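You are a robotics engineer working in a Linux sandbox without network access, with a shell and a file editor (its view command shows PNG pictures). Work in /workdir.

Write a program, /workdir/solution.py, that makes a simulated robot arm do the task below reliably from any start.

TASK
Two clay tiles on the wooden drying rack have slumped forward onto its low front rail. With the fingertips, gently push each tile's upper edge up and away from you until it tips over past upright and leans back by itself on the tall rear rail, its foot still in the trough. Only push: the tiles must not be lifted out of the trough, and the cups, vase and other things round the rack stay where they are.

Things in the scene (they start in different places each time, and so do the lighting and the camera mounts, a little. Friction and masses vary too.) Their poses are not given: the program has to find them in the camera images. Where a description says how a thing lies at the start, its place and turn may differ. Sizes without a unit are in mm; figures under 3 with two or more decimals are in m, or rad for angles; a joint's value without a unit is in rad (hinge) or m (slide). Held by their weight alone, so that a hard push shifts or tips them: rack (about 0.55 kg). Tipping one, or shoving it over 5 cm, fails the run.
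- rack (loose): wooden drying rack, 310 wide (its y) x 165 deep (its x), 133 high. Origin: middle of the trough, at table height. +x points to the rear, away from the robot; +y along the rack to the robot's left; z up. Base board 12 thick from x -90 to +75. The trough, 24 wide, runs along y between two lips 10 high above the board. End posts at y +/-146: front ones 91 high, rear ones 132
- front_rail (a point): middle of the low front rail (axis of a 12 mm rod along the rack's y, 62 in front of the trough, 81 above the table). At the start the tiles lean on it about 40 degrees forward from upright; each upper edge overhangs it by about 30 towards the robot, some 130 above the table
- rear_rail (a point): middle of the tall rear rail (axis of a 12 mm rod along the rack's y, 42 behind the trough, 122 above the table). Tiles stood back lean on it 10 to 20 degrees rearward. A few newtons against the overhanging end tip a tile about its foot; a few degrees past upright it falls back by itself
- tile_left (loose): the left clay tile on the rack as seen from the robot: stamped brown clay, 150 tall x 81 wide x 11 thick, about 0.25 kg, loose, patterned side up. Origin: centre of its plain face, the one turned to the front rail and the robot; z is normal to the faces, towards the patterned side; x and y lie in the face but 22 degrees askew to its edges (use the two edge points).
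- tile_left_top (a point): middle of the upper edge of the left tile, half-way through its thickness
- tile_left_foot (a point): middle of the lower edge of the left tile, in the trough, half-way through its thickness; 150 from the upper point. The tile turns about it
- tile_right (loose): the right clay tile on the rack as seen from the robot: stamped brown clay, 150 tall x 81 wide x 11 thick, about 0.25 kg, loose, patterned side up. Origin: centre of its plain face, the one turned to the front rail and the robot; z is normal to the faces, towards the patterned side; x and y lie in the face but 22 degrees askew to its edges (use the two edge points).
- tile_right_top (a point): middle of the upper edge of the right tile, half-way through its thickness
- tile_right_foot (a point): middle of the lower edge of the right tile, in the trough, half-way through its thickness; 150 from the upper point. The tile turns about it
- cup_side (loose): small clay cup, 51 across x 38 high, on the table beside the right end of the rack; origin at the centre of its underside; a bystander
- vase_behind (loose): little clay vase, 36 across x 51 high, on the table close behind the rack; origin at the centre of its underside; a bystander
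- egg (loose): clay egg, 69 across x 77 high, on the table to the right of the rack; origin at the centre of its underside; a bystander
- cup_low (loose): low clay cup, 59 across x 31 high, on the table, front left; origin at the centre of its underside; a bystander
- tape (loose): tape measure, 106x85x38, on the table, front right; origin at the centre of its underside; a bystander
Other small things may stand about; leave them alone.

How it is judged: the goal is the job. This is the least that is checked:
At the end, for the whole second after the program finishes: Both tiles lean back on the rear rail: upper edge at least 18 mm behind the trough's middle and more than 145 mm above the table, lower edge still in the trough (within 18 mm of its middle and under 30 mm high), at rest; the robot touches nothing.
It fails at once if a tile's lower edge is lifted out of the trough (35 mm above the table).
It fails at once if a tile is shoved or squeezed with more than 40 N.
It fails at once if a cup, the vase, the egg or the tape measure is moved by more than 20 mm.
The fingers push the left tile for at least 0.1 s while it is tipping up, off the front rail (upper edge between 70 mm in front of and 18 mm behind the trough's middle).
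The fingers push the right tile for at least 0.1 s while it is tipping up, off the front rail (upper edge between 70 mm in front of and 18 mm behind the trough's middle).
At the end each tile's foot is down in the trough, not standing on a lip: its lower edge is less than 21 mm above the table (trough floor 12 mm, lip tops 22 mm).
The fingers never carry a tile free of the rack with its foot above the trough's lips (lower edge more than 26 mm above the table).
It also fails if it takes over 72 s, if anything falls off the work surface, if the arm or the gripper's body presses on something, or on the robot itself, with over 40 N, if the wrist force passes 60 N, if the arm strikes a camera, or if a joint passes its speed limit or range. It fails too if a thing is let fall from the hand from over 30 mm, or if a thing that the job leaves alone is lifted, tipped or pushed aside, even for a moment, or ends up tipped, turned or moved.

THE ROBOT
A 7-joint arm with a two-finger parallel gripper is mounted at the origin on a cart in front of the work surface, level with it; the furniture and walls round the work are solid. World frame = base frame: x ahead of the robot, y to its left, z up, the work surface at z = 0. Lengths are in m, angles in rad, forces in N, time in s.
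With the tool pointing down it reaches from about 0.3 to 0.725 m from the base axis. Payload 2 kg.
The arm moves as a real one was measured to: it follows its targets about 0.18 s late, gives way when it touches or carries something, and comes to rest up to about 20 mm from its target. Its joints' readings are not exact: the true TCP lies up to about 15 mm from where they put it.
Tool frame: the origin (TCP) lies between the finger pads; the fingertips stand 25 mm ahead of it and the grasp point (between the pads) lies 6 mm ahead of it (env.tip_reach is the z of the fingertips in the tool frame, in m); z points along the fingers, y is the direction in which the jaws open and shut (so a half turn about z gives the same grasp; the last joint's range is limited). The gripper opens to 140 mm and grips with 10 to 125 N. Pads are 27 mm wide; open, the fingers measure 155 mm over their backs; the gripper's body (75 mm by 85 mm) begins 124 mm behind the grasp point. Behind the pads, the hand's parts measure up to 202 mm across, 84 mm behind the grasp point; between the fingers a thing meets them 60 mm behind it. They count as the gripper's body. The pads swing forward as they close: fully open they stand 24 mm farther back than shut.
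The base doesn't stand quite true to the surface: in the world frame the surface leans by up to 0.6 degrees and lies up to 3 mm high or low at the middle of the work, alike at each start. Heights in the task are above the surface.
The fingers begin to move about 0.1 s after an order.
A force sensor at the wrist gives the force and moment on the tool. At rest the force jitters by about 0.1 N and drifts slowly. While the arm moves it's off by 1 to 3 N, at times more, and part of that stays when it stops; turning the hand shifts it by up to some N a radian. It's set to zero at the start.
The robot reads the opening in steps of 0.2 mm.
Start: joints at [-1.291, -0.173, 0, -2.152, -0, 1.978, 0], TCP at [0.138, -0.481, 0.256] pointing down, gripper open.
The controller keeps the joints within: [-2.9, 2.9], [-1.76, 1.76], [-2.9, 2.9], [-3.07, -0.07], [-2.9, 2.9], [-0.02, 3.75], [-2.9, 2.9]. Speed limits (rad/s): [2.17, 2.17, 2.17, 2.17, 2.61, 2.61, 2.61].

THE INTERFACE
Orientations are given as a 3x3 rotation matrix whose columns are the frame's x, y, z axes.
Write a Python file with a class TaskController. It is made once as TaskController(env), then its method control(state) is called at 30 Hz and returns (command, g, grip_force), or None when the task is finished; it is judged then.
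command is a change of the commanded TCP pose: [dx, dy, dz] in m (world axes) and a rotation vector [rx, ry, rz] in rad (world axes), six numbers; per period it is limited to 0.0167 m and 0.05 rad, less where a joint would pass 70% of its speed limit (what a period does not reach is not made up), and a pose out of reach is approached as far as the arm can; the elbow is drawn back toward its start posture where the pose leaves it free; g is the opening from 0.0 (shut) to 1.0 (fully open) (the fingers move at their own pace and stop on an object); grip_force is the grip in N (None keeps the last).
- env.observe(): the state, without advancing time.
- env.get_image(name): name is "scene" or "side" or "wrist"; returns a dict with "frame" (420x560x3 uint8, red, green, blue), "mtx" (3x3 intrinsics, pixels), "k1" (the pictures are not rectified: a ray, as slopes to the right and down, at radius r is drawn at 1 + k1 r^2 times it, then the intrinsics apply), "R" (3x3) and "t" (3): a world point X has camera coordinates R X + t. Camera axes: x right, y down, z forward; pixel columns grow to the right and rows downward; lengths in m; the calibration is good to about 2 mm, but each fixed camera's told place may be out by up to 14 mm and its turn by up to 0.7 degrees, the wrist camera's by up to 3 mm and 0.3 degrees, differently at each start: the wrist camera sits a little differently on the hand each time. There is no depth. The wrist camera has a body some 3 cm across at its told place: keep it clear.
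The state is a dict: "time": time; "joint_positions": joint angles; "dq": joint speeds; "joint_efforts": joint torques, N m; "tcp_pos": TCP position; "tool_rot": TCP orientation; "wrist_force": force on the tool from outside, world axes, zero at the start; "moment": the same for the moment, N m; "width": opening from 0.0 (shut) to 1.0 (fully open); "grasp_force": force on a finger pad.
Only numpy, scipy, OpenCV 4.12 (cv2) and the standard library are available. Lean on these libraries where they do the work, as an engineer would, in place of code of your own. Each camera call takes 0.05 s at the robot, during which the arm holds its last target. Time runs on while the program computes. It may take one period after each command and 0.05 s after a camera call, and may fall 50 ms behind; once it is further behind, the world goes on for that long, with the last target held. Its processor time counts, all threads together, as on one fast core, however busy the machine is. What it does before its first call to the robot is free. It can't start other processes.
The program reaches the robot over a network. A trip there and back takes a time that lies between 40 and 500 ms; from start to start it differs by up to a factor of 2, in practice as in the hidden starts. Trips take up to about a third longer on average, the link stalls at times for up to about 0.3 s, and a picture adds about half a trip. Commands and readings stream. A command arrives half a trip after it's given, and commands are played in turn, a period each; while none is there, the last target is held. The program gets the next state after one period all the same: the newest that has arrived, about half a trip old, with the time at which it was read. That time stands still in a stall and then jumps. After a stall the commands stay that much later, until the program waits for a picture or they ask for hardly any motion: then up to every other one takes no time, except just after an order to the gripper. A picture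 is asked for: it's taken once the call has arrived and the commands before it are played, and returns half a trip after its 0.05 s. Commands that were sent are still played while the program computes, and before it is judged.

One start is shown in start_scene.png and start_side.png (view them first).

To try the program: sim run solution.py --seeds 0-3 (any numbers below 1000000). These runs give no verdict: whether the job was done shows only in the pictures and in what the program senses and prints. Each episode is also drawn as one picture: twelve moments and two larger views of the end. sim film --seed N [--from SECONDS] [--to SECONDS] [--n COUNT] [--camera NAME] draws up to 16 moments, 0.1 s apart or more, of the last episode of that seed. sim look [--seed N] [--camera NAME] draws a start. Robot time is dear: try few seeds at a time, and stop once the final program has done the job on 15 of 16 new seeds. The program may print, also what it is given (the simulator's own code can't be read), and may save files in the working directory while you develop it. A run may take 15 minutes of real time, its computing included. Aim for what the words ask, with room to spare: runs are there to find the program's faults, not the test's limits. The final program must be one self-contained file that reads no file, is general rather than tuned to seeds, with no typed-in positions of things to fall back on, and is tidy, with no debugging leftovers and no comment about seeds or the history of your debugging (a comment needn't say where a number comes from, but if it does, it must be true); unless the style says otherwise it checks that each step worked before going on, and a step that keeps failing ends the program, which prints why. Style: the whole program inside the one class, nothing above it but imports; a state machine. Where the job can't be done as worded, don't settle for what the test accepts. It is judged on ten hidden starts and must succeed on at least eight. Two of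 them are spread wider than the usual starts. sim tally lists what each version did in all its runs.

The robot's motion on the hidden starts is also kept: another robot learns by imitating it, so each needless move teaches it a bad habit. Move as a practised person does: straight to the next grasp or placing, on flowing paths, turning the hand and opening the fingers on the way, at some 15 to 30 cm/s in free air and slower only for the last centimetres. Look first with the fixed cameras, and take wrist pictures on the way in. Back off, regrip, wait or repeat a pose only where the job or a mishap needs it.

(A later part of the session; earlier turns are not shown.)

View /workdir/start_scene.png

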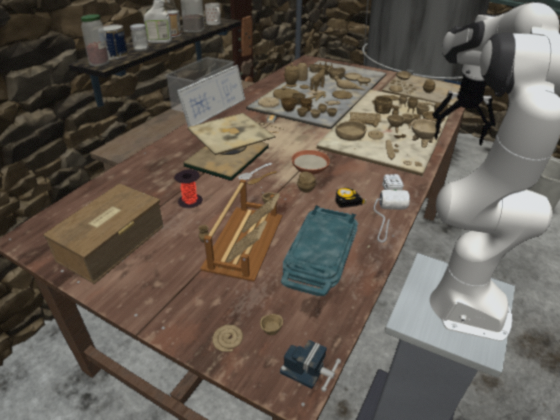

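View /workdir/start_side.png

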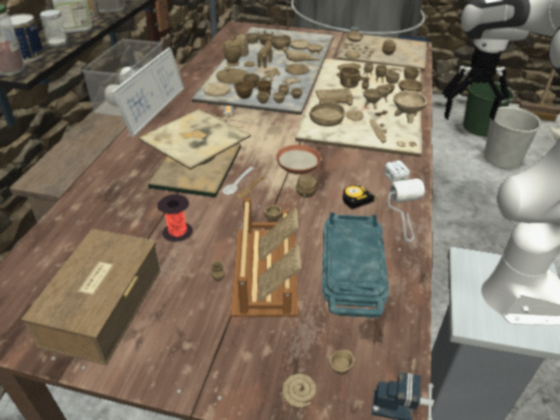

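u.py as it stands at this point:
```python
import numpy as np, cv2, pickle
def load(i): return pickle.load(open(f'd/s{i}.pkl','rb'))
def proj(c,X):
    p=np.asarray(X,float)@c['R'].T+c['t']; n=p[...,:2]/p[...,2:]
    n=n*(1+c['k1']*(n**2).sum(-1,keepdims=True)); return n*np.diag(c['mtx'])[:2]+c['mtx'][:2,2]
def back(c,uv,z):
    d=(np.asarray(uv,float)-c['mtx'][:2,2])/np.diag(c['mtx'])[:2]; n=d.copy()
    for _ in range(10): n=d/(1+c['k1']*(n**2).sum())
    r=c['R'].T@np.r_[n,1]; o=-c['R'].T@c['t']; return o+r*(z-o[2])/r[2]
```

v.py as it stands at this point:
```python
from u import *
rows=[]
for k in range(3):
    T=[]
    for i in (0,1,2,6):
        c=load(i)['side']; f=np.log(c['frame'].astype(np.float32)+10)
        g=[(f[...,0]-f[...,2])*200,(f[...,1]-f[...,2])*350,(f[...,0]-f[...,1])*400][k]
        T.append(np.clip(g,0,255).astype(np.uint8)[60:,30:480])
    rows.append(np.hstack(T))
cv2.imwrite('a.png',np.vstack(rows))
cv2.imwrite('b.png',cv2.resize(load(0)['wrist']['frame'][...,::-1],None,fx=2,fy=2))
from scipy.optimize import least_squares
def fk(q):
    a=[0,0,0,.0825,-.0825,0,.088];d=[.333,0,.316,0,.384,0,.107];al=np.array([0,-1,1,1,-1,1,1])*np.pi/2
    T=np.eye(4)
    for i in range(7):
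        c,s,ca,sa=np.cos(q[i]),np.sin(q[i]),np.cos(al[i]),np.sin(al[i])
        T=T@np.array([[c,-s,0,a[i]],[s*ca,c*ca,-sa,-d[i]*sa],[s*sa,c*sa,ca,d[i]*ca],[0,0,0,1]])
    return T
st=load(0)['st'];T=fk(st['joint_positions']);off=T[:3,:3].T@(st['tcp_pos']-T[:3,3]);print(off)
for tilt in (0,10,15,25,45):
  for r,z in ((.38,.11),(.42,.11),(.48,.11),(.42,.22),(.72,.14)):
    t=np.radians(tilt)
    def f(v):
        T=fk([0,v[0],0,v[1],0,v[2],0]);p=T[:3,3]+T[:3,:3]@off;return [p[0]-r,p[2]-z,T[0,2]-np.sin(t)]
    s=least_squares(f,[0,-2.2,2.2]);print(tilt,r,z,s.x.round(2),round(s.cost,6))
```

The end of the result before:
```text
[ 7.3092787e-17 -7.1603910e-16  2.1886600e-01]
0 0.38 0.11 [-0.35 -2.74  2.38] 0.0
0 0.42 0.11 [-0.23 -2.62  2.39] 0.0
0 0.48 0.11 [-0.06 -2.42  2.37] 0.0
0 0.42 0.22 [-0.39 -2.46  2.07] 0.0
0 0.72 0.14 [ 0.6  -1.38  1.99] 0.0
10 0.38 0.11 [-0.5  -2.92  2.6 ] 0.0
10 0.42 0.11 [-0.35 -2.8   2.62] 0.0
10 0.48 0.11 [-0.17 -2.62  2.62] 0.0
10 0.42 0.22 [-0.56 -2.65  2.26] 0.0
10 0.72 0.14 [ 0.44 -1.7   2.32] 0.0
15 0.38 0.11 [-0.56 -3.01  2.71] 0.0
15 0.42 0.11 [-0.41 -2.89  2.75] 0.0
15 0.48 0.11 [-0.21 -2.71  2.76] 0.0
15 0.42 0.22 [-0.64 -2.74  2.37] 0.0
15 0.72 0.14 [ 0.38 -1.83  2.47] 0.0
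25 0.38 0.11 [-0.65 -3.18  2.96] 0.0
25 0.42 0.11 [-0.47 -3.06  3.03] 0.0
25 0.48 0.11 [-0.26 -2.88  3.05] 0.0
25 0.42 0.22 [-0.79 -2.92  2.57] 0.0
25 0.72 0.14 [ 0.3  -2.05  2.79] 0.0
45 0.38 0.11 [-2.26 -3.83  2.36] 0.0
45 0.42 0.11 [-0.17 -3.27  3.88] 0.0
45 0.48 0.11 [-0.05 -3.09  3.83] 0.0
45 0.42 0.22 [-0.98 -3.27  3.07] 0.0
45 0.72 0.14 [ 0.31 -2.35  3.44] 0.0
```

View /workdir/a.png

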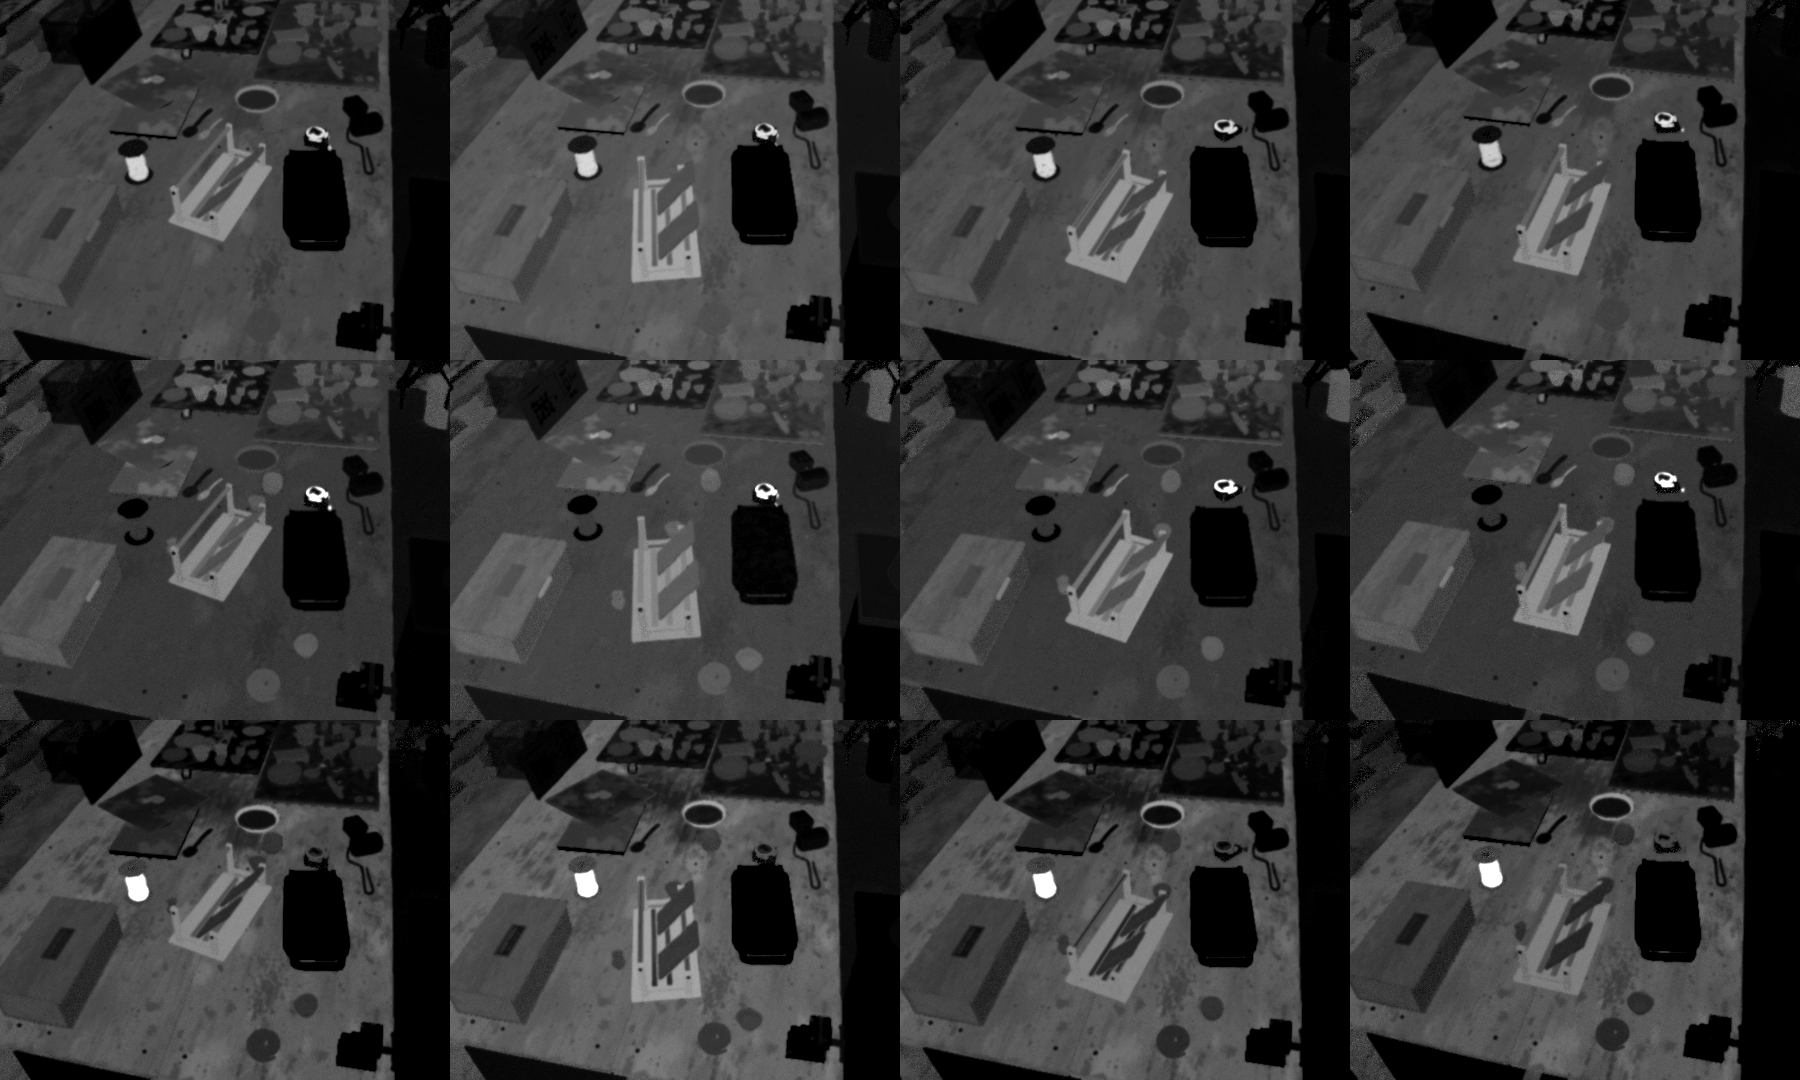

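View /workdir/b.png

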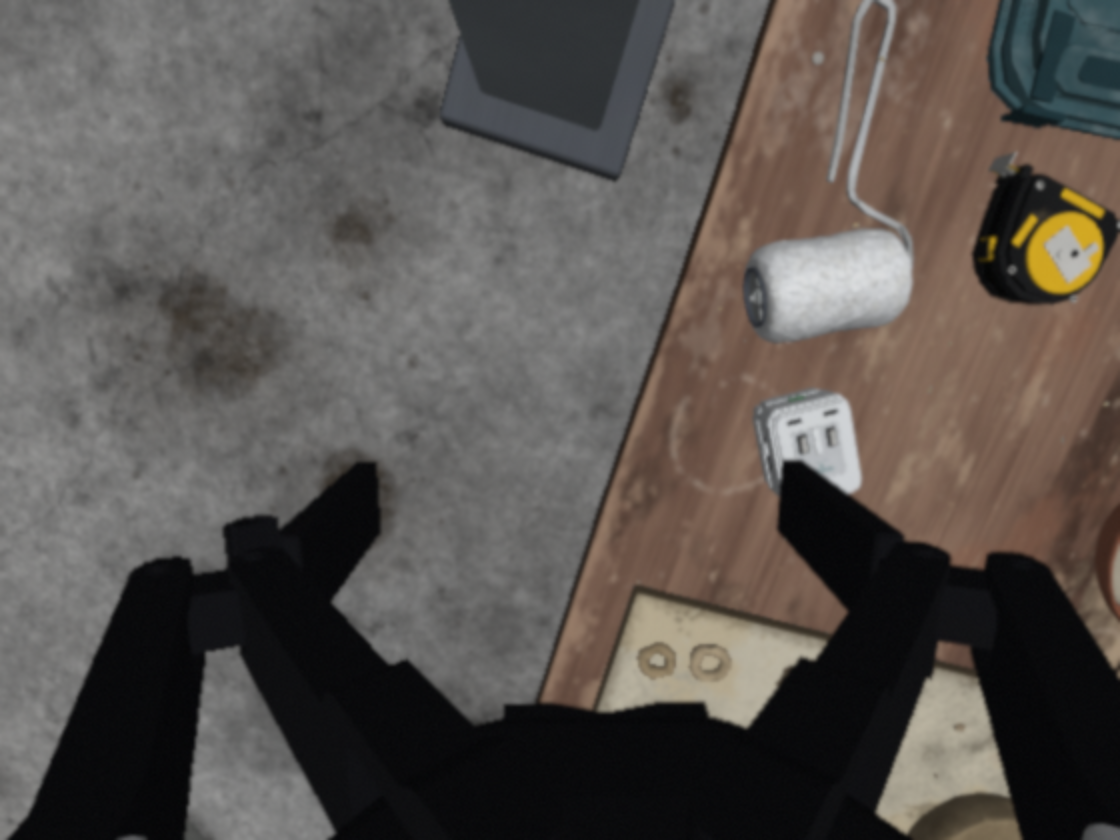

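```bash
cd /workdir; cat > coarse.py <<'E'
import numpy as np, cv2
def proj(c,X):
    p=np.asarray(X,float)@c['R'].T+c['t']; n=p[...,:2]/p[...,2:]
    n=n*(1+c['k1']*(n**2).sum(-1,keepdims=True)); return n*np.diag(c['mtx'])[:2]+c['mtx'][:2,2]
def coarse(cams):
    cell=.005; xs=np.arange(.2,1.0,cell); ys=np.arange(-.6,.65,cell)
    G=np.stack([*np.meshgrid(xs,ys,indexing='ij'),np.full((len(xs),len(ys)),.008)],-1)
    top=0
    for c in cams:
        f=np.log(c['frame'].astype(np.float32)+10); w=np.minimum(f[...,0]-f[...,2],2*(f[...,1]-f[...,2]))
        m=cv2.remap(w,proj(c,G).astype(np.float32),None,cv2.INTER_LINEAR)
        top=top+np.clip((m-np.median(m)-.1)/.2,0,1)/len(cams)
    k=np.arange(-42,43)*cell; a,b=np.meshgrid(k,k,indexing='ij'); best=(-1,)
    for yaw in np.radians(np.arange(-60,61,3)):
        x=a*np.cos(yaw)+b*np.sin(yaw); y=-a*np.sin(yaw)+b*np.cos(yaw)
        d=np.maximum(abs(x+.0075)-.0825,abs(y)-.155)
        i=(d<0)&(d>-.025); o=(d>0)&(d<.025)
        s=cv2.filter2D(top,-1,(i/i.sum()-o/o.sum()).astype(np.float32),borderType=cv2.BORDER_CONSTANT)
        j=np.unravel_index(s.argmax(),s.shape); best=max(best,(s[j],xs[j[0]],ys[j[1]],yaw))
    return best
E
python3 -c "
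from u import *; from coarse import coarse; import time
for i in range(8):
    d=load(i);t=time.process_time();r=coarse([d['scene'],d['side']]);print(np.round(r,3),round(time.process_time()-t,3),np.round(coarse([d['side']]),3),np.round(coarse([d['scene']]),3))
"
cat coarse.py > probe2.py; cat >> probe2.py <<'E'
import pickle
from scipy.spatial.transform import Rotation as Ro
class TaskController:
    def __init__(s, env):
        s.env=env; s.gen=s.run(); s.log=[]
    def move(s,p,R,T,g,hold=1.0,mid=None):
        p0,R0=s.p,s.R; rv=Ro.from_matrix(R@R0.T).as_rotvec(); n=int(T*30); up=0
        m=(p0+p)/2 if mid is None else mid
        for i in range(1,n+1):
            t=i/n;u=t*t*(3-2*t); q=(1-u)**2*p0+2*u*(1-u)*m+u*u*p
            d=q-s.p; s.p=q; yield np.r_[d,rv*(u-up)],g,None; up=u
        s.R=R
        for i in range(int(hold*30)): yield np.zeros(6),g,None
    def run(s):
        D={n:s.env.get_image(n) for n in ('scene','side')}; _,x,y,yaw=coarse(list(D.values())); D['pose']=(x,y,yaw); D['w']=[]
        s.p,s.R=s.st['tcp_pos'],s.st['tool_rot']; Z=Ro.from_euler('z',yaw).as_matrix(); o=np.array([x,y,0])
        R=Z@Ro.from_euler('y',-np.radians(15)).as_matrix()@np.diag([1,-1,-1.])
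        def snap(): c=s.env.get_image('wrist'); c['st']=s.env.observe(); D['w'].append(c)
        yield from s.move(o+Z@[-.11,0,.24],R,3.2,1.,0,np.array([.42,-.33,.28])); snap()
        yield from s.move(s.p,R,.1,1.); snap()
        yield from s.move(o+Z@[-.125,0,.17],R,.7,1.); snap()
        yield from s.move(o+Z@[-.15,0,.125],R,.7,.85); snap()
        yield from s.move(o+Z@[-.13,0,.19],R,.7,.85,.5)
        yield from s.move(o+Z@[0,0,.22],R,2,.85,1,o+Z@[-.08,0,.22]); snap()
        yield from s.move(o+Z@[0.01,0,.22],R,1,.5,1); snap()
        D['log']=s.log
        pickle.dump(D,open('d/w_%d.pkl'%int(1000*yaw),'wb')); print(x,y,yaw)
    def control(s, st):
        s.st=st; r=next(s.gen,None); s.log.append((st,s.p,s.R)); return r
E
sim run probe2.py --seeds 1-3; ls d pics
```

```text
[ 0.71   0.66   0.015 -0.262] 0.2 [ 0.758  0.66   0.025 -0.262] [ 0.772  0.655  0.005 -0.262]
[0.594 0.66  0.165 0.262] 0.099 [0.61  0.655 0.155 0.262] [0.794 0.66  0.17  0.262]
[ 0.474  0.675  0.16  -0.209] 0.098 [ 0.744  0.68   0.16  -0.209] [ 0.777  0.65   0.165 -0.209]
[ 0.696  0.665 -0.035  0.052] 0.098 [ 0.726  0.665 -0.04   0.052] [ 0.771  0.67  -0.025  0.052]
[ 0.759  0.655  0.06  -0.209] 0.103 [ 0.777  0.655  0.065 -0.209] [ 0.749  0.655  0.06  -0.209]
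[ 0.649  0.67   0.085 -0.105] 0.103 [ 0.734  0.665  0.085 -0.105] [ 0.748  0.675  0.08  -0.052]
[ 0.598  0.67   0.155 -0.052] 0.101 [ 0.738  0.665  0.155 -0.052] [0.73  0.68  0.155 0.   ]
[ 0.599  0.63   0.11  -0.105] 0.098 [ 0.721  0.64   0.11  -0.105] [ 0.795  0.625  0.105 -0.157]
seed 1: ran (16.71 s)
  peaks (forces smoothed over 0.04 s; joint_speed as a share of its limit): {'wrist_N': 1.14, 'joint_speed': 0.25}
  printed:
    0.6600000000000004 0.1650000000000007 0.2617993877991494
seed 2: ran (16.32 s, 0.05 s of it while the program computed)
  peaks (forces smoothed over 0.04 s; joint_speed as a share of its limit): {'wrist_N': 1.16, 'joint_speed': 0.24}
  printed:
    0.6750000000000005 0.1600000000000007 -0.20943951023931956
seed 3: ran (16.71 s)
  peaks (forces smoothed over 0.04 s; joint_speed as a share of its limit): {'wrist_N': 1.13, 'joint_speed': 0.19}
  printed:
    0.6650000000000005 -0.034999999999999476 0.05235987755982989
seed 1 drawn, picture: /workdir/pics/film_11_1.png
seed 2 drawn, picture: /workdir/pics/film_11_2.png
seed 3 drawn, picture: /workdir/pics/film_11_3.png
3 run
d:
s0.pkl
s1.pkl
s2.pkl
s3.pkl
s4.pkl
s5.pkl
s6.pkl
s7.pkl
w_-209.pkl
w_261.pkl
w_52.pkl

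pics:
film_11_1.png
film_11_2.png
film_11_3.png
```

```bash
cd /workdir; cat > v.py <<'E'
from u import *
from scipy.spatial.transform import Rotation as Ro
D=pickle.load(open('d/w_261.pkl','rb'));E=pickle.load(open('d/w_-209.pkl','rb'))
T=[cv2.resize(c['frame'][...,::-1],None,fx=1.75,fy=1.75,interpolation=cv2.INTER_CUBIC) for c in [D['w'][i] for i in (0,2,3,4,5)]+[E['w'][1]]]
cv2.imwrite('a.png',np.vstack([np.hstack(T[i:i+2]) for i in (0,2,4)]))
for st,p,R in D['log'][::6]: print(round(st['time'],2),(p*1e3).round(),((st['tcp_pos']-p)*1e3).round(1),np.degrees(Ro.from_matrix(st['tool_rot']@R.T).as_rotvec()).round(1),st['wrist_force'].round(1),round(st['width'],3))
E
python3 v.py; python3 -c "import matplotlib"
```

View /workdir/a.png

```text
0.0 [ 138. -479.  255.] [-0.2 -0.1 -0. ] [0. 0. 0.] [0. 0. 0.] 1.0
0.53 [ 146. -474.  255.] [-8.5 -4.6 -0.8] [0. 0. 0.] [ 0.1  0.  -0. ] 1.0
0.72 [ 166. -463.  257.] [-26.7 -15.3  -2.4] [0.  0.  0.1] [-0.8 -0.3 -0.6] 1.0
0.93 [ 194. -445.  259.] [-42.6 -28.7  -5.5] [0.1 0.1 1.7] [-0.9 -0.1 -0.4] 1.0
1.12 [ 228. -420.  261.] [-51.9 -40.8  -7.8] [ 0.2 -0.1  5.4] [-0.3 -0.3 -0.4] 1.0
1.32 [ 267. -387.  263.] [-57.5 -52.2  -6.6] [-0.  -1.  10.6] [ 0.3 -0.1  0.4] 1.0
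1.52 [ 308. -346.  264.] [-60.1 -63.8  -4.7] [-0.6 -2.1 16.9] [0.2 0.  0.3] 1.0
1.73 [ 350. -297.  264.] [-59.8 -74.9  -3.1] [-1.2 -3.3 24.1] [-0.5 -0.1  0. ] 1.0
1.93 [ 389. -241.  263.] [-57.3 -84.6  -1.4] [-1.9 -4.6 31.9] [1.  0.1 0.5] 1.0
2.12 [ 426. -180.  261.] [-53.1 -92.    0.4] [-2.7 -6.  40.1] [-0.1  1.3  0.2] 1.0
2.33 [ 459. -116.  258.] [-48.  -96.2   2. ] [-3.6 -7.4 48.4] [0.8 0.5 0.5] 1.0
2.52 [488. -52. 254.] [-42.4 -96.6   3.1] [-4.5 -8.7 56.5] [0.4 1.3 0.8] 1.0
2.73 [512.   8. 250.] [-39.  -92.8   5.8] [-5.7 -9.9 64.4] [ 0.6 -0.2  0.6] 1.0
2.92 [531.  61. 246.] [-37.  -84.9   7. ] [ -7.1 -11.2  72. ] [-0.1  1.   0.8] 1.0
3.12 [544. 103. 243.] [-33.7 -69.9   3.3] [ -7.7 -12.5  78.5] [0.2 0.8 0.4] 1.0
3.33 [552. 129. 241.] [-26.6 -48.    1.5] [ -7.7 -13.7  83.6] [-0.   1.7 -0.3] 1.0
3.52 [554. 137. 240.] [-17.6 -21.6  -1. ] [ 0.2  0.6 -1.4] [-0.5  1.7 -0.2] 1.0
3.92 [554. 137. 240.] [-9.7 -0.8 -4.2] [0.2 0.5 0.7] [-0.1  1.2 -0.1] 1.0
4.12 [554. 137. 240.] [-9.1 -2.5 -3.4] [0.2 0.4 0.7] [0.1 0.9 0. ] 1.0
4.32 [554. 137. 240.] [-9.3 -2.2 -3. ] [0.2 0.4 0.7] [ 0.  1. -0.] 1.0
4.52 [554. 137. 240.] [-9.5 -2.  -3. ] [0.2 0.5 0.8] [-0.   0.9 -0.2] 1.0
4.72 [554. 137. 240.] [-9.6 -2.  -3.2] [0.2 0.5 0.8] [-0.1  0.9 -0.2] 1.0
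5.11 [552. 136. 233.] [-8.3 -1.5  3.4] [0.3 0.6 0.8] [-0.   0.9  0.1] 1.0
5.31 [547. 135. 207.] [-2.6  0.  28.8] [0.3 0.6 0.8] [-0.3  0.9  0.6] 1.0
5.51 [541. 133. 180.] [ 4.7  2.3 45.4] [0.5 0.4 0.8] [0.4 0.9 1.3] 1.0
5.71 [539. 133. 170.] [ 2.8  1.5 25.4] [0.5 0.6 0.8] [-0.2  0.6 -1. ] 1.0
5.91 [539. 133. 170.] [-2.7  0.1  0.6] [0.4 0.9 0.8] [-0.5  1.3 -1.1] 1.0
6.11 [539. 133. 170.] [-3.8 -0.  -3.4] [0.4 0.9 0.8] [-0.1  0.9  0. ] 1.0
6.31 [539. 133. 170.] [-3.6  0.2 -3. ] [0.4 0.9 0.8] [-0.2  0.8  0.1] 1.0
6.51 [539. 133. 170.] [-3.5  0.1 -2.8] [0.4 0.9 0.8] [-0.1  0.8  0.1] 1.0
6.71 [539. 133. 170.] [-3.3  0.1 -2.3] [0.4 0.8 0.8] [-0.2  0.9  0.2] 1.0
7.1 [533. 131. 158.] [2.8 1.8 9.2] [0.4 0.8 0.8] [0.1 1.  0. ] 0.994
7.3 [523. 128. 140.] [11.8  4.  25.6] [0.5 0.8 0.8] [0.3 0.6 0.6] 0.85
7.5 [516. 126. 126.] [11.3  3.5 24.8] [0.4 0.7 0.7] [0.2 0.7 0.9] 0.85
7.7 [515. 126. 125.] [1.6 0.8 7.1] [0.4 0.7 0.6] [-0.2  0.5 -0.1] 0.85
7.9 [515. 126. 125.] [-3.7 -0.7 -1.5] [0.3 0.9 0.7] [-0.2  0.7 -0.2] 0.85
8.1 [515. 126. 125.] [-3.5 -0.7 -1.5] [0.3 0.8 0.7] [0.2 0.7 0.4] 0.85
8.3 [515. 126. 125.] [-3.4 -0.7 -1.4] [0.3 0.8 0.7] [0.2 0.7 0.3] 0.85
8.5 [515. 126. 125.] [-3.4 -0.7 -1.3] [0.3 0.8 0.7] [0.3 0.8 0.3] 0.85
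8.89 [517. 127. 131.] [-5.2 -1.2 -7.5] [0.3 0.8 0.7] [0.2 0.6 0.4] 0.85
9.09 [524. 129. 155.] [-12.4  -3.1 -31.4] [0.3 0.8 0.7] [0.1 0.7 0.3] 0.85
9.29 [532. 131. 181.] [-14.   -3.4 -49.5] [0.4 0.2 0.7] [ 0.   1.4 -0.8] 0.85
9.49 [534. 131. 190.] [ -7.1  -1.1 -33.6] [ 0.5 -0.   0.8] [ 0.1  1.2 -0.5] 0.85
9.69 [534. 131. 190.] [-0.3  0.9 -9.5] [ 0.6 -0.3  0.8] [0.9 1.1 1.4] 0.85
9.89 [534. 131. 190.] [ 0.7  1.  -5.2] [ 0.7 -0.4  0.8] [-0.3  0.7  0.3] 0.85
10.09 [536. 132. 191.] [-0.7  0.5 -6.1] [ 0.6 -0.4  0.8] [-0.2  0.8  0. ] 0.85
10.29 [542. 133. 194.] [-6.8 -1.1 -9.6] [ 0.6 -0.4  0.8] [-0.1  0.7 -0. ] 0.85
10.49 [552. 136. 200.] [-16.4  -3.7 -13.4] [ 0.6 -0.4  0.8] [ 0.1  0.8 -0.1] 0.85
10.69 [567. 140. 205.] [-25.8  -6.  -11.9] [ 0.6 -0.6  0.8] [-0.3  0.4  0. ] 0.85
10.89 [584. 145. 211.] [-32.4  -7.5  -9.6] [ 0.7 -0.8  0.8] [-0.2  0.9  0.1] 0.85
11.09 [603. 150. 215.] [-36.2  -8.4  -8.3] [ 0.7 -0.8  0.8] [-0.5  0.4  0.3] 0.85
11.29 [622. 155. 218.] [-37.5  -8.5  -6.6] [ 0.8 -0.7  0.8] [-0.1  0.9  0.2] 0.85
11.49 [639. 159. 219.] [-35.8  -7.8  -4.7] [ 0.8 -0.7  0.9] [ 0.2  0.6 -0.1] 0.85
11.69 [653. 163. 220.] [-30.5  -6.2  -3.5] [ 0.9 -0.6  0.9] [-0.2  0.8 -0.3] 0.85
11.89 [659. 165. 220.] [-21.1  -3.6  -3.3] [ 0.9 -0.5  0.9] [0.2 1.2 0.5] 0.85
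12.09 [660. 165. 220.] [-10.   -0.5  -3.8] [ 0.9 -0.5  0.9] [ 0.6  0.8 -0. ] 0.85
12.29 [660. 165. 220.] [-4.9  0.8 -4.4] [ 0.9 -0.4  0.9] [0.2 0.9 0.4] 0.85
12.49 [660. 165. 220.] [-4.3  1.  -4.1] [ 0.9 -0.4  0.9] [-0.1  0.8  0.5] 0.85
12.69 [660. 165. 220.] [-4.2  1.  -3.9] [ 0.9 -0.4  0.9] [-0.2  0.9  0.6] 0.85
12.89 [660. 165. 220.] [-4.2  0.9 -3.9] [ 0.9 -0.4  0.9] [-0.1  0.8  0.4] 0.85
13.28 [660. 165. 220.] [-4.6  0.7 -3.9] [ 0.9 -0.4  0.9] [-0.1  0.9  0.5] 0.85
13.48 [663. 166. 220.] [-6.6  0.1 -3.9] [ 0.9 -0.4  0.9] [-0.   0.8  0.2] 0.675
13.68 [665. 166. 220.] [-8.9 -0.5 -3.5] [ 0.8 -0.4  0.9] [0.  0.8 0.3] 0.501
13.88 [668. 167. 220.] [-9.5 -0.6 -3.2] [ 0.9 -0.5  0.9] [ 0.1  0.8 -0. ] 0.501
14.08 [670. 168. 220.] [-8.2 -0.3 -3.4] [ 0.9 -0.4  0.9] [0.1 0.9 0.2] 0.501
14.28 [670. 168. 220.] [-5.9  0.3 -3.6] [ 0.9 -0.4  0.9] [-0.1  0.9  0.3] 0.501
14.48 [670. 168. 220.] [-4.7  0.6 -3.8] [ 0.8 -0.4  0.9] [-0.2  0.9 -0.1] 0.501
14.68 [670. 168. 220.] [-4.5  0.6 -3.7] [ 0.8 -0.4  0.9] [-0.1  0.9  0. ] 0.501
14.88 [670. 168. 220.] [-4.5  0.6 -3.7] [ 0.8 -0.4  0.9] [-0.1  0.9  0. ] 0.501
15.08 [670. 168. 220.] [-4.5  0.5 -3.7] [ 0.8 -0.4  0.9] [-0.1  0.8  0.1] 0.501
Traceback (most recent call last):
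  File "<string>", line 1, in <module>
    import matplotlib
ModuleNotFoundError: No module named 'matplotlib'
```

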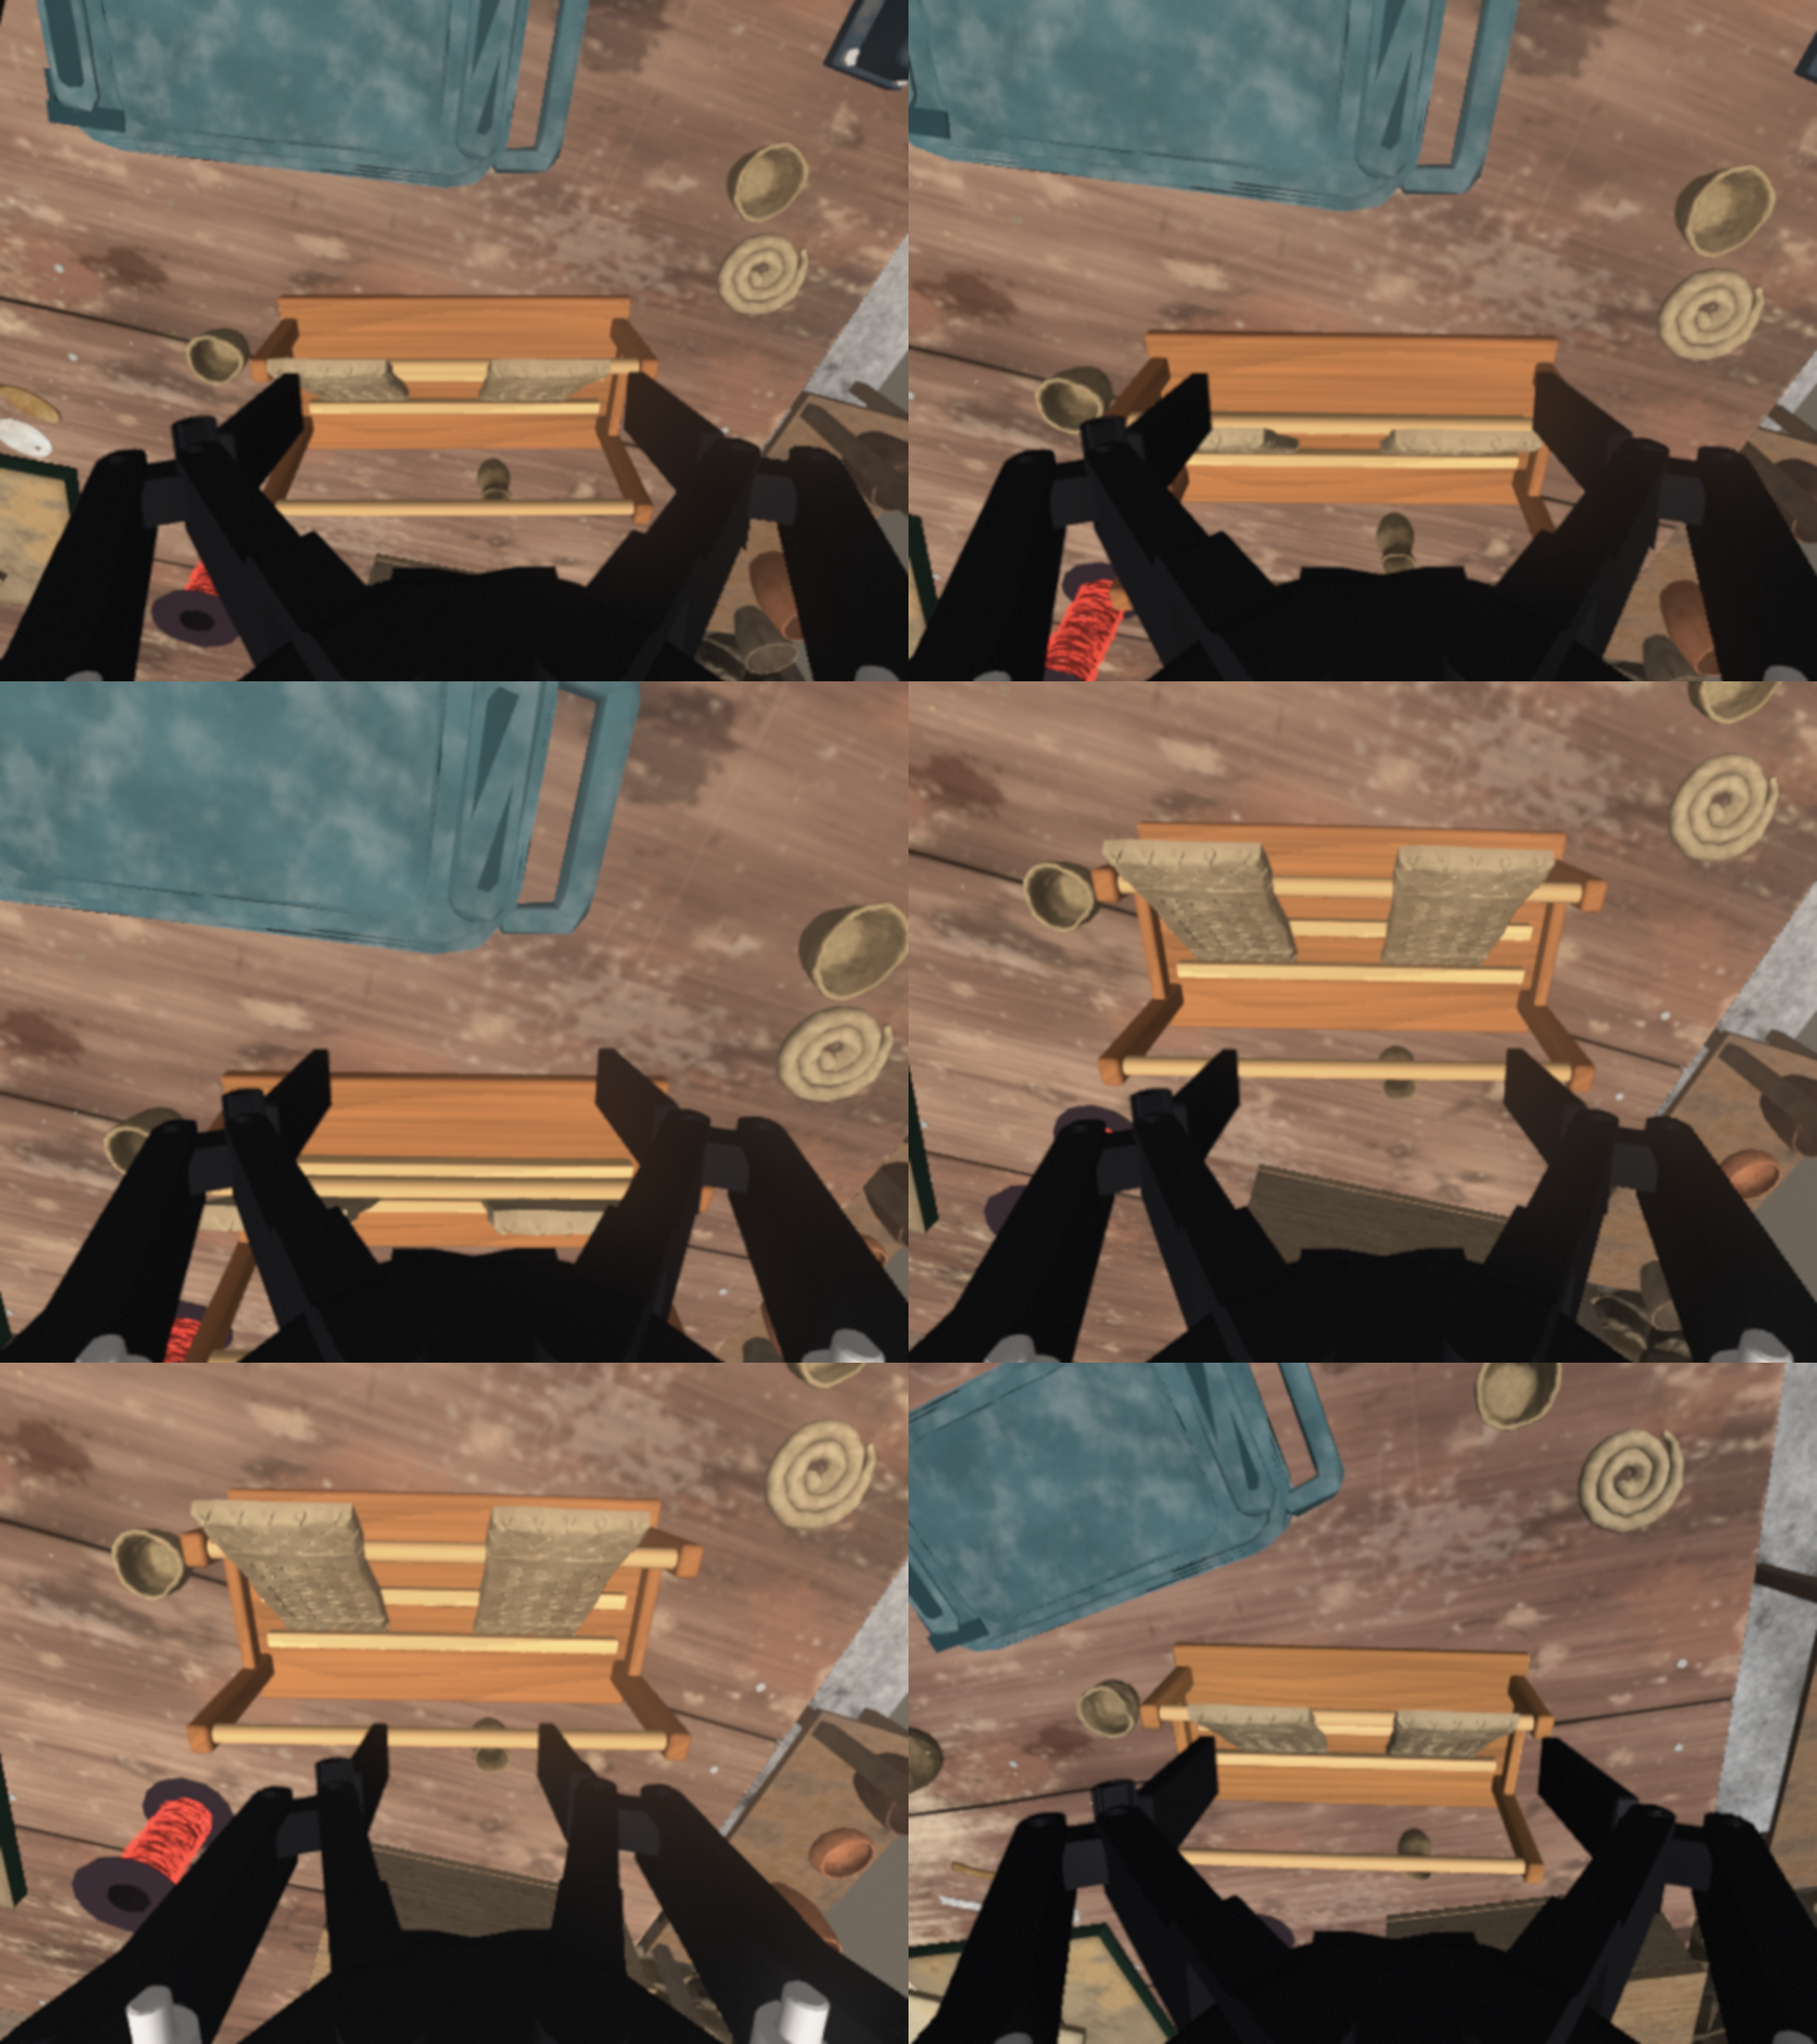

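```bash
cd /workdir; cat > v.py <<'E'
from u import *
D=pickle.load(open('d/w_261.pkl','rb'))
c=D['w'][4]
a=cv2.resize(c['frame'][70:270,100:450,::-1],None,fx=5,fy=5,interpolation=cv2.INTER_CUBIC)
rows=[]
for sgn in (1,-1):
  T=[]
  for i in range(7):
    d=load(i);c=d['wrist'];st=d['st']
    P=np.array([[-.0135,.0775*sgn,.001],[-.0135,.07*sgn,.001],[.0135,.07*sgn,.001]])@st['tool_rot'].T+st['tcp_pos']
    uv=proj(c,P);u0,v0=uv[1].astype(int)-[25,10]
    im=cv2.resize(c['frame'][v0:v0+60,u0:u0+50,::-1],None,fx=5,fy=5,interpolation=cv2.INTER_CUBIC)
    cv2.polylines(im,[((uv-[u0,v0]+.5)*5).astype(np.int32)],False,(0,255,0));T.append(im)
  rows.append(np.hstack(T))
cv2.imwrite('a.png',np.vstack([a]+rows))
for f in ('261','-209','52'):
  D=pickle.load(open(f'd/w_{f}.pkl','rb'))
  for c in D['w']:
    st=c['st'];print(f,(st['tool_rot'].T@(-c['R'].T@c['t']-st['tcp_pos'])*1e3).round(1))
  L=D['log'];t=np.array([l[0]['time'] for l in L]);P=np.array([l[1] for l in L]);M=np.array([l[0]['tcp_pos'] for l in L])
  print('rest',[((M-P)[i]*1e3).round() for i in np.where(np.diff(t)>.1)[0]], np.diff(t)[np.diff(t)>.05].round(2))
  res=[]
  for a in np.arange(.05,.35,.025):
    for b in np.arange(.3,.7,.025):
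      E=np.mean([P[np.clip(np.searchsorted(t,t-d),0,len(t)-1)] for d in np.linspace(a,b,12)],0);res.append(((M-E).std(0).sum(),a,b))
  print(min(res))
E
python3 v.py
```

View /workdir/a.png

```text
261 [ -73.7    9.7 -201.4]
261 [ -69.8    4.5 -199.1]
261 [ -69.8    4.5 -199. ]
261 [ -69.8    4.5 -199.1]
261 [ -69.7    4.5 -199.1]
261 [ -69.8    4.5 -199.1]
rest [array([-0., -0., -0.]), array([-18., -22.,  -1.]), array([-10.,  -2.,  -3.]), array([-3.,  0., -2.]), array([-4., -1., -2.]), array([-4.,  1., -4.])] [0.36 0.23 0.22 0.22 0.22 0.22]
(np.float64(0.007426940117448145), np.float64(0.2750000000000001), np.float64(0.37500000000000006))
-209 [ -70.5   10.8 -200.2]
-209 [ -69.8    4.5 -199.1]
-209 [ -69.8    4.5 -199.1]
-209 [ -69.8    4.5 -199.1]
-209 [ -69.8    4.4 -199.1]
-209 [ -69.7    4.5 -199.1]
rest [array([-0., -0., -0.]), array([-18., -22.,  -1.]), array([-8., -3., -3.]), array([-4., -1., -3.]), array([-4., -2., -2.]), array([-3., -3., -4.])] [0.32 0.17 0.17 0.17 0.17 0.18]
(np.float64(0.007561934716990185), np.float64(0.17500000000000004), np.float64(0.4000000000000001))
52 [ -71.4    8.1 -200.4]
52 [ -69.8    4.3 -199.1]
52 [ -69.8    4.4 -199.1]
52 [ -69.8    4.5 -199.1]
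52 [ -69.7    4.5 -199.1]
52 [ -69.8    4.5 -199.1]
rest [array([-0., -0., -0.]), array([-16., -10.,  -2.]), array([-9.,  2., -3.]), array([-3.,  2., -2.]), array([-3.,  1., -1.]), array([-4.,  2., -4.])] [0.36 0.22 0.22 0.22 0.23 0.22]
(np.float64(0.007059054809183436), np.float64(0.2750000000000001), np.float64(0.4000000000000001))
```

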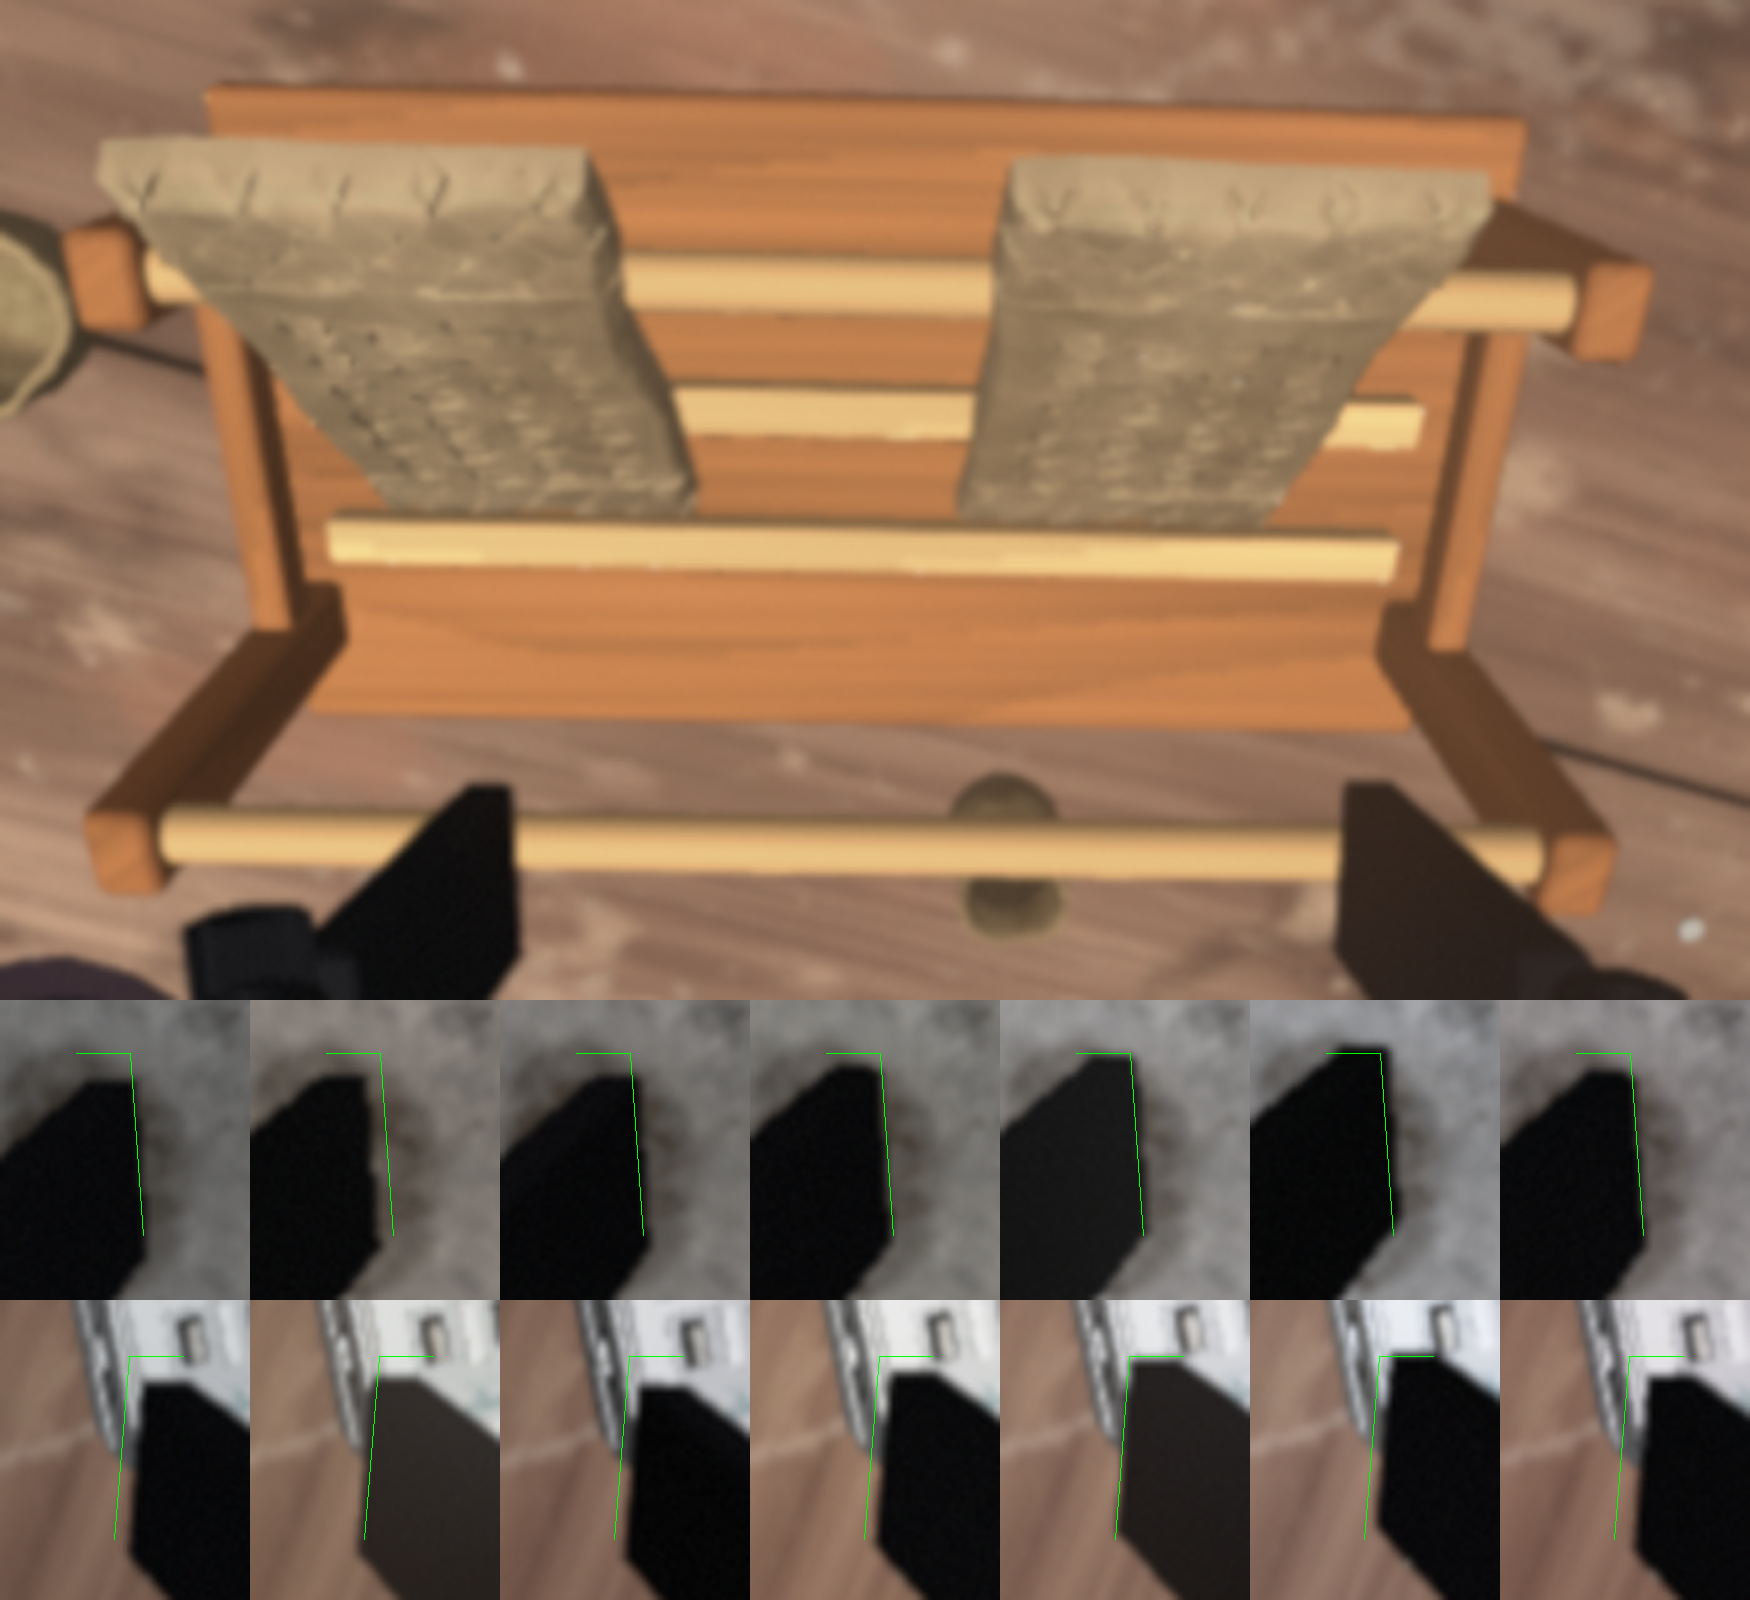

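```bash
cd /workdir; cat > v.py <<'E'
from u import *
D=pickle.load(open('d/w_261.pkl','rb'));c=D['w'][4]
px=lambda p:(np.array(p,float)+.5)/5-.5+[100,70]
X=np.array([[-90,-155,12],[-90,155,12],[75,-155,12],[75,155,12],[-62,-146,91],[-62,146,91],[42,-146,132],[42,146,132]])*1e-3
uv=px([[203,90],[1528,123],[297,710],[1420,731],[105,280],[1612,312],[126,853],[1577,877]])
ok,r,t=cv2.solvePnP(X,uv,c['mtx'],np.array([c['k1'],0,0,0]));k=dict(c,R=cv2.Rodrigues(r)[0],t=t.ravel());print((proj(k,X)-uv).round(1))
for n,z,ps in [('lipR',22,[[327,519],[1400,541],[332,562],[1394,581]]),('lipF',22,[[1424,405],[1416,448]]),('postF',91,[[63,232],[130,230],[78,330],[146,328],[1587,263],[1653,267],[1636,360],[1572,358]]),('postR',132,[[85,812],[152,814],[100,893],[166,893],[1550,842],[1616,843],[1598,914],[1536,912]]),('tile',127,[[100,140],[590,148],[1012,157],[1490,172]]),('bar',45,[[254,628],[292,628],[1428,650],[1466,650]]),('bar',55,[[254,628],[292,628],[1428,650],[1466,650]]),('foot',20,[[388,510],[695,510],[960,520],[1265,520]])]:
    print(n,[tuple((back(k,px(p),z*1e-3)[:2]*1e3).round(1).tolist()) for p in ps])
E
python3 v.py
```

```text
[[-0.3 -0.9]
 [ 0.6 -0.8]
 [ 2.3  1.3]
 [-2.1  0.7]
 [ 0.3 -0. ]
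 [-0.1  0.3]
 [-0.8  0.1]
 [ 0.2 -0.4]]
lipR [(12.4, -137.2), (12.8, 138.2), (24.2, -137.7), (24.0, 138.6)]
lipF [(-23.3, 138.0), (-12.2, 138.0)]
postF [(-70.9, -152.5), (-71.4, -139.6), (-52.2, -153.6), (-52.8, -140.2), (-71.6, 138.9), (-71.2, 152.1), (-53.0, 153.1), (-53.0, 140.1)]
postR [(32.4, -151.3), (32.6, -138.1), (51.6, -152.5), (51.3, -139.1), (34.2, 138.4), (34.2, 152.0), (51.5, 152.4), (51.2, 139.3)]
tile [(-92.2, -124.1), (-92.3, -44.7), (-92.5, 23.7), (-92.3, 102.6)]
bar [(32.7, -150.6), (32.5, -141.2), (33.0, 141.8), (32.8, 151.4)]
bar [(28.0, -146.1), (27.8, -137.0), (28.3, 137.6), (28.1, 147.0)]
foot [(10.4, -122.0), (8.9, -43.6), (10.3, 24.2), (8.5, 102.8)]
```

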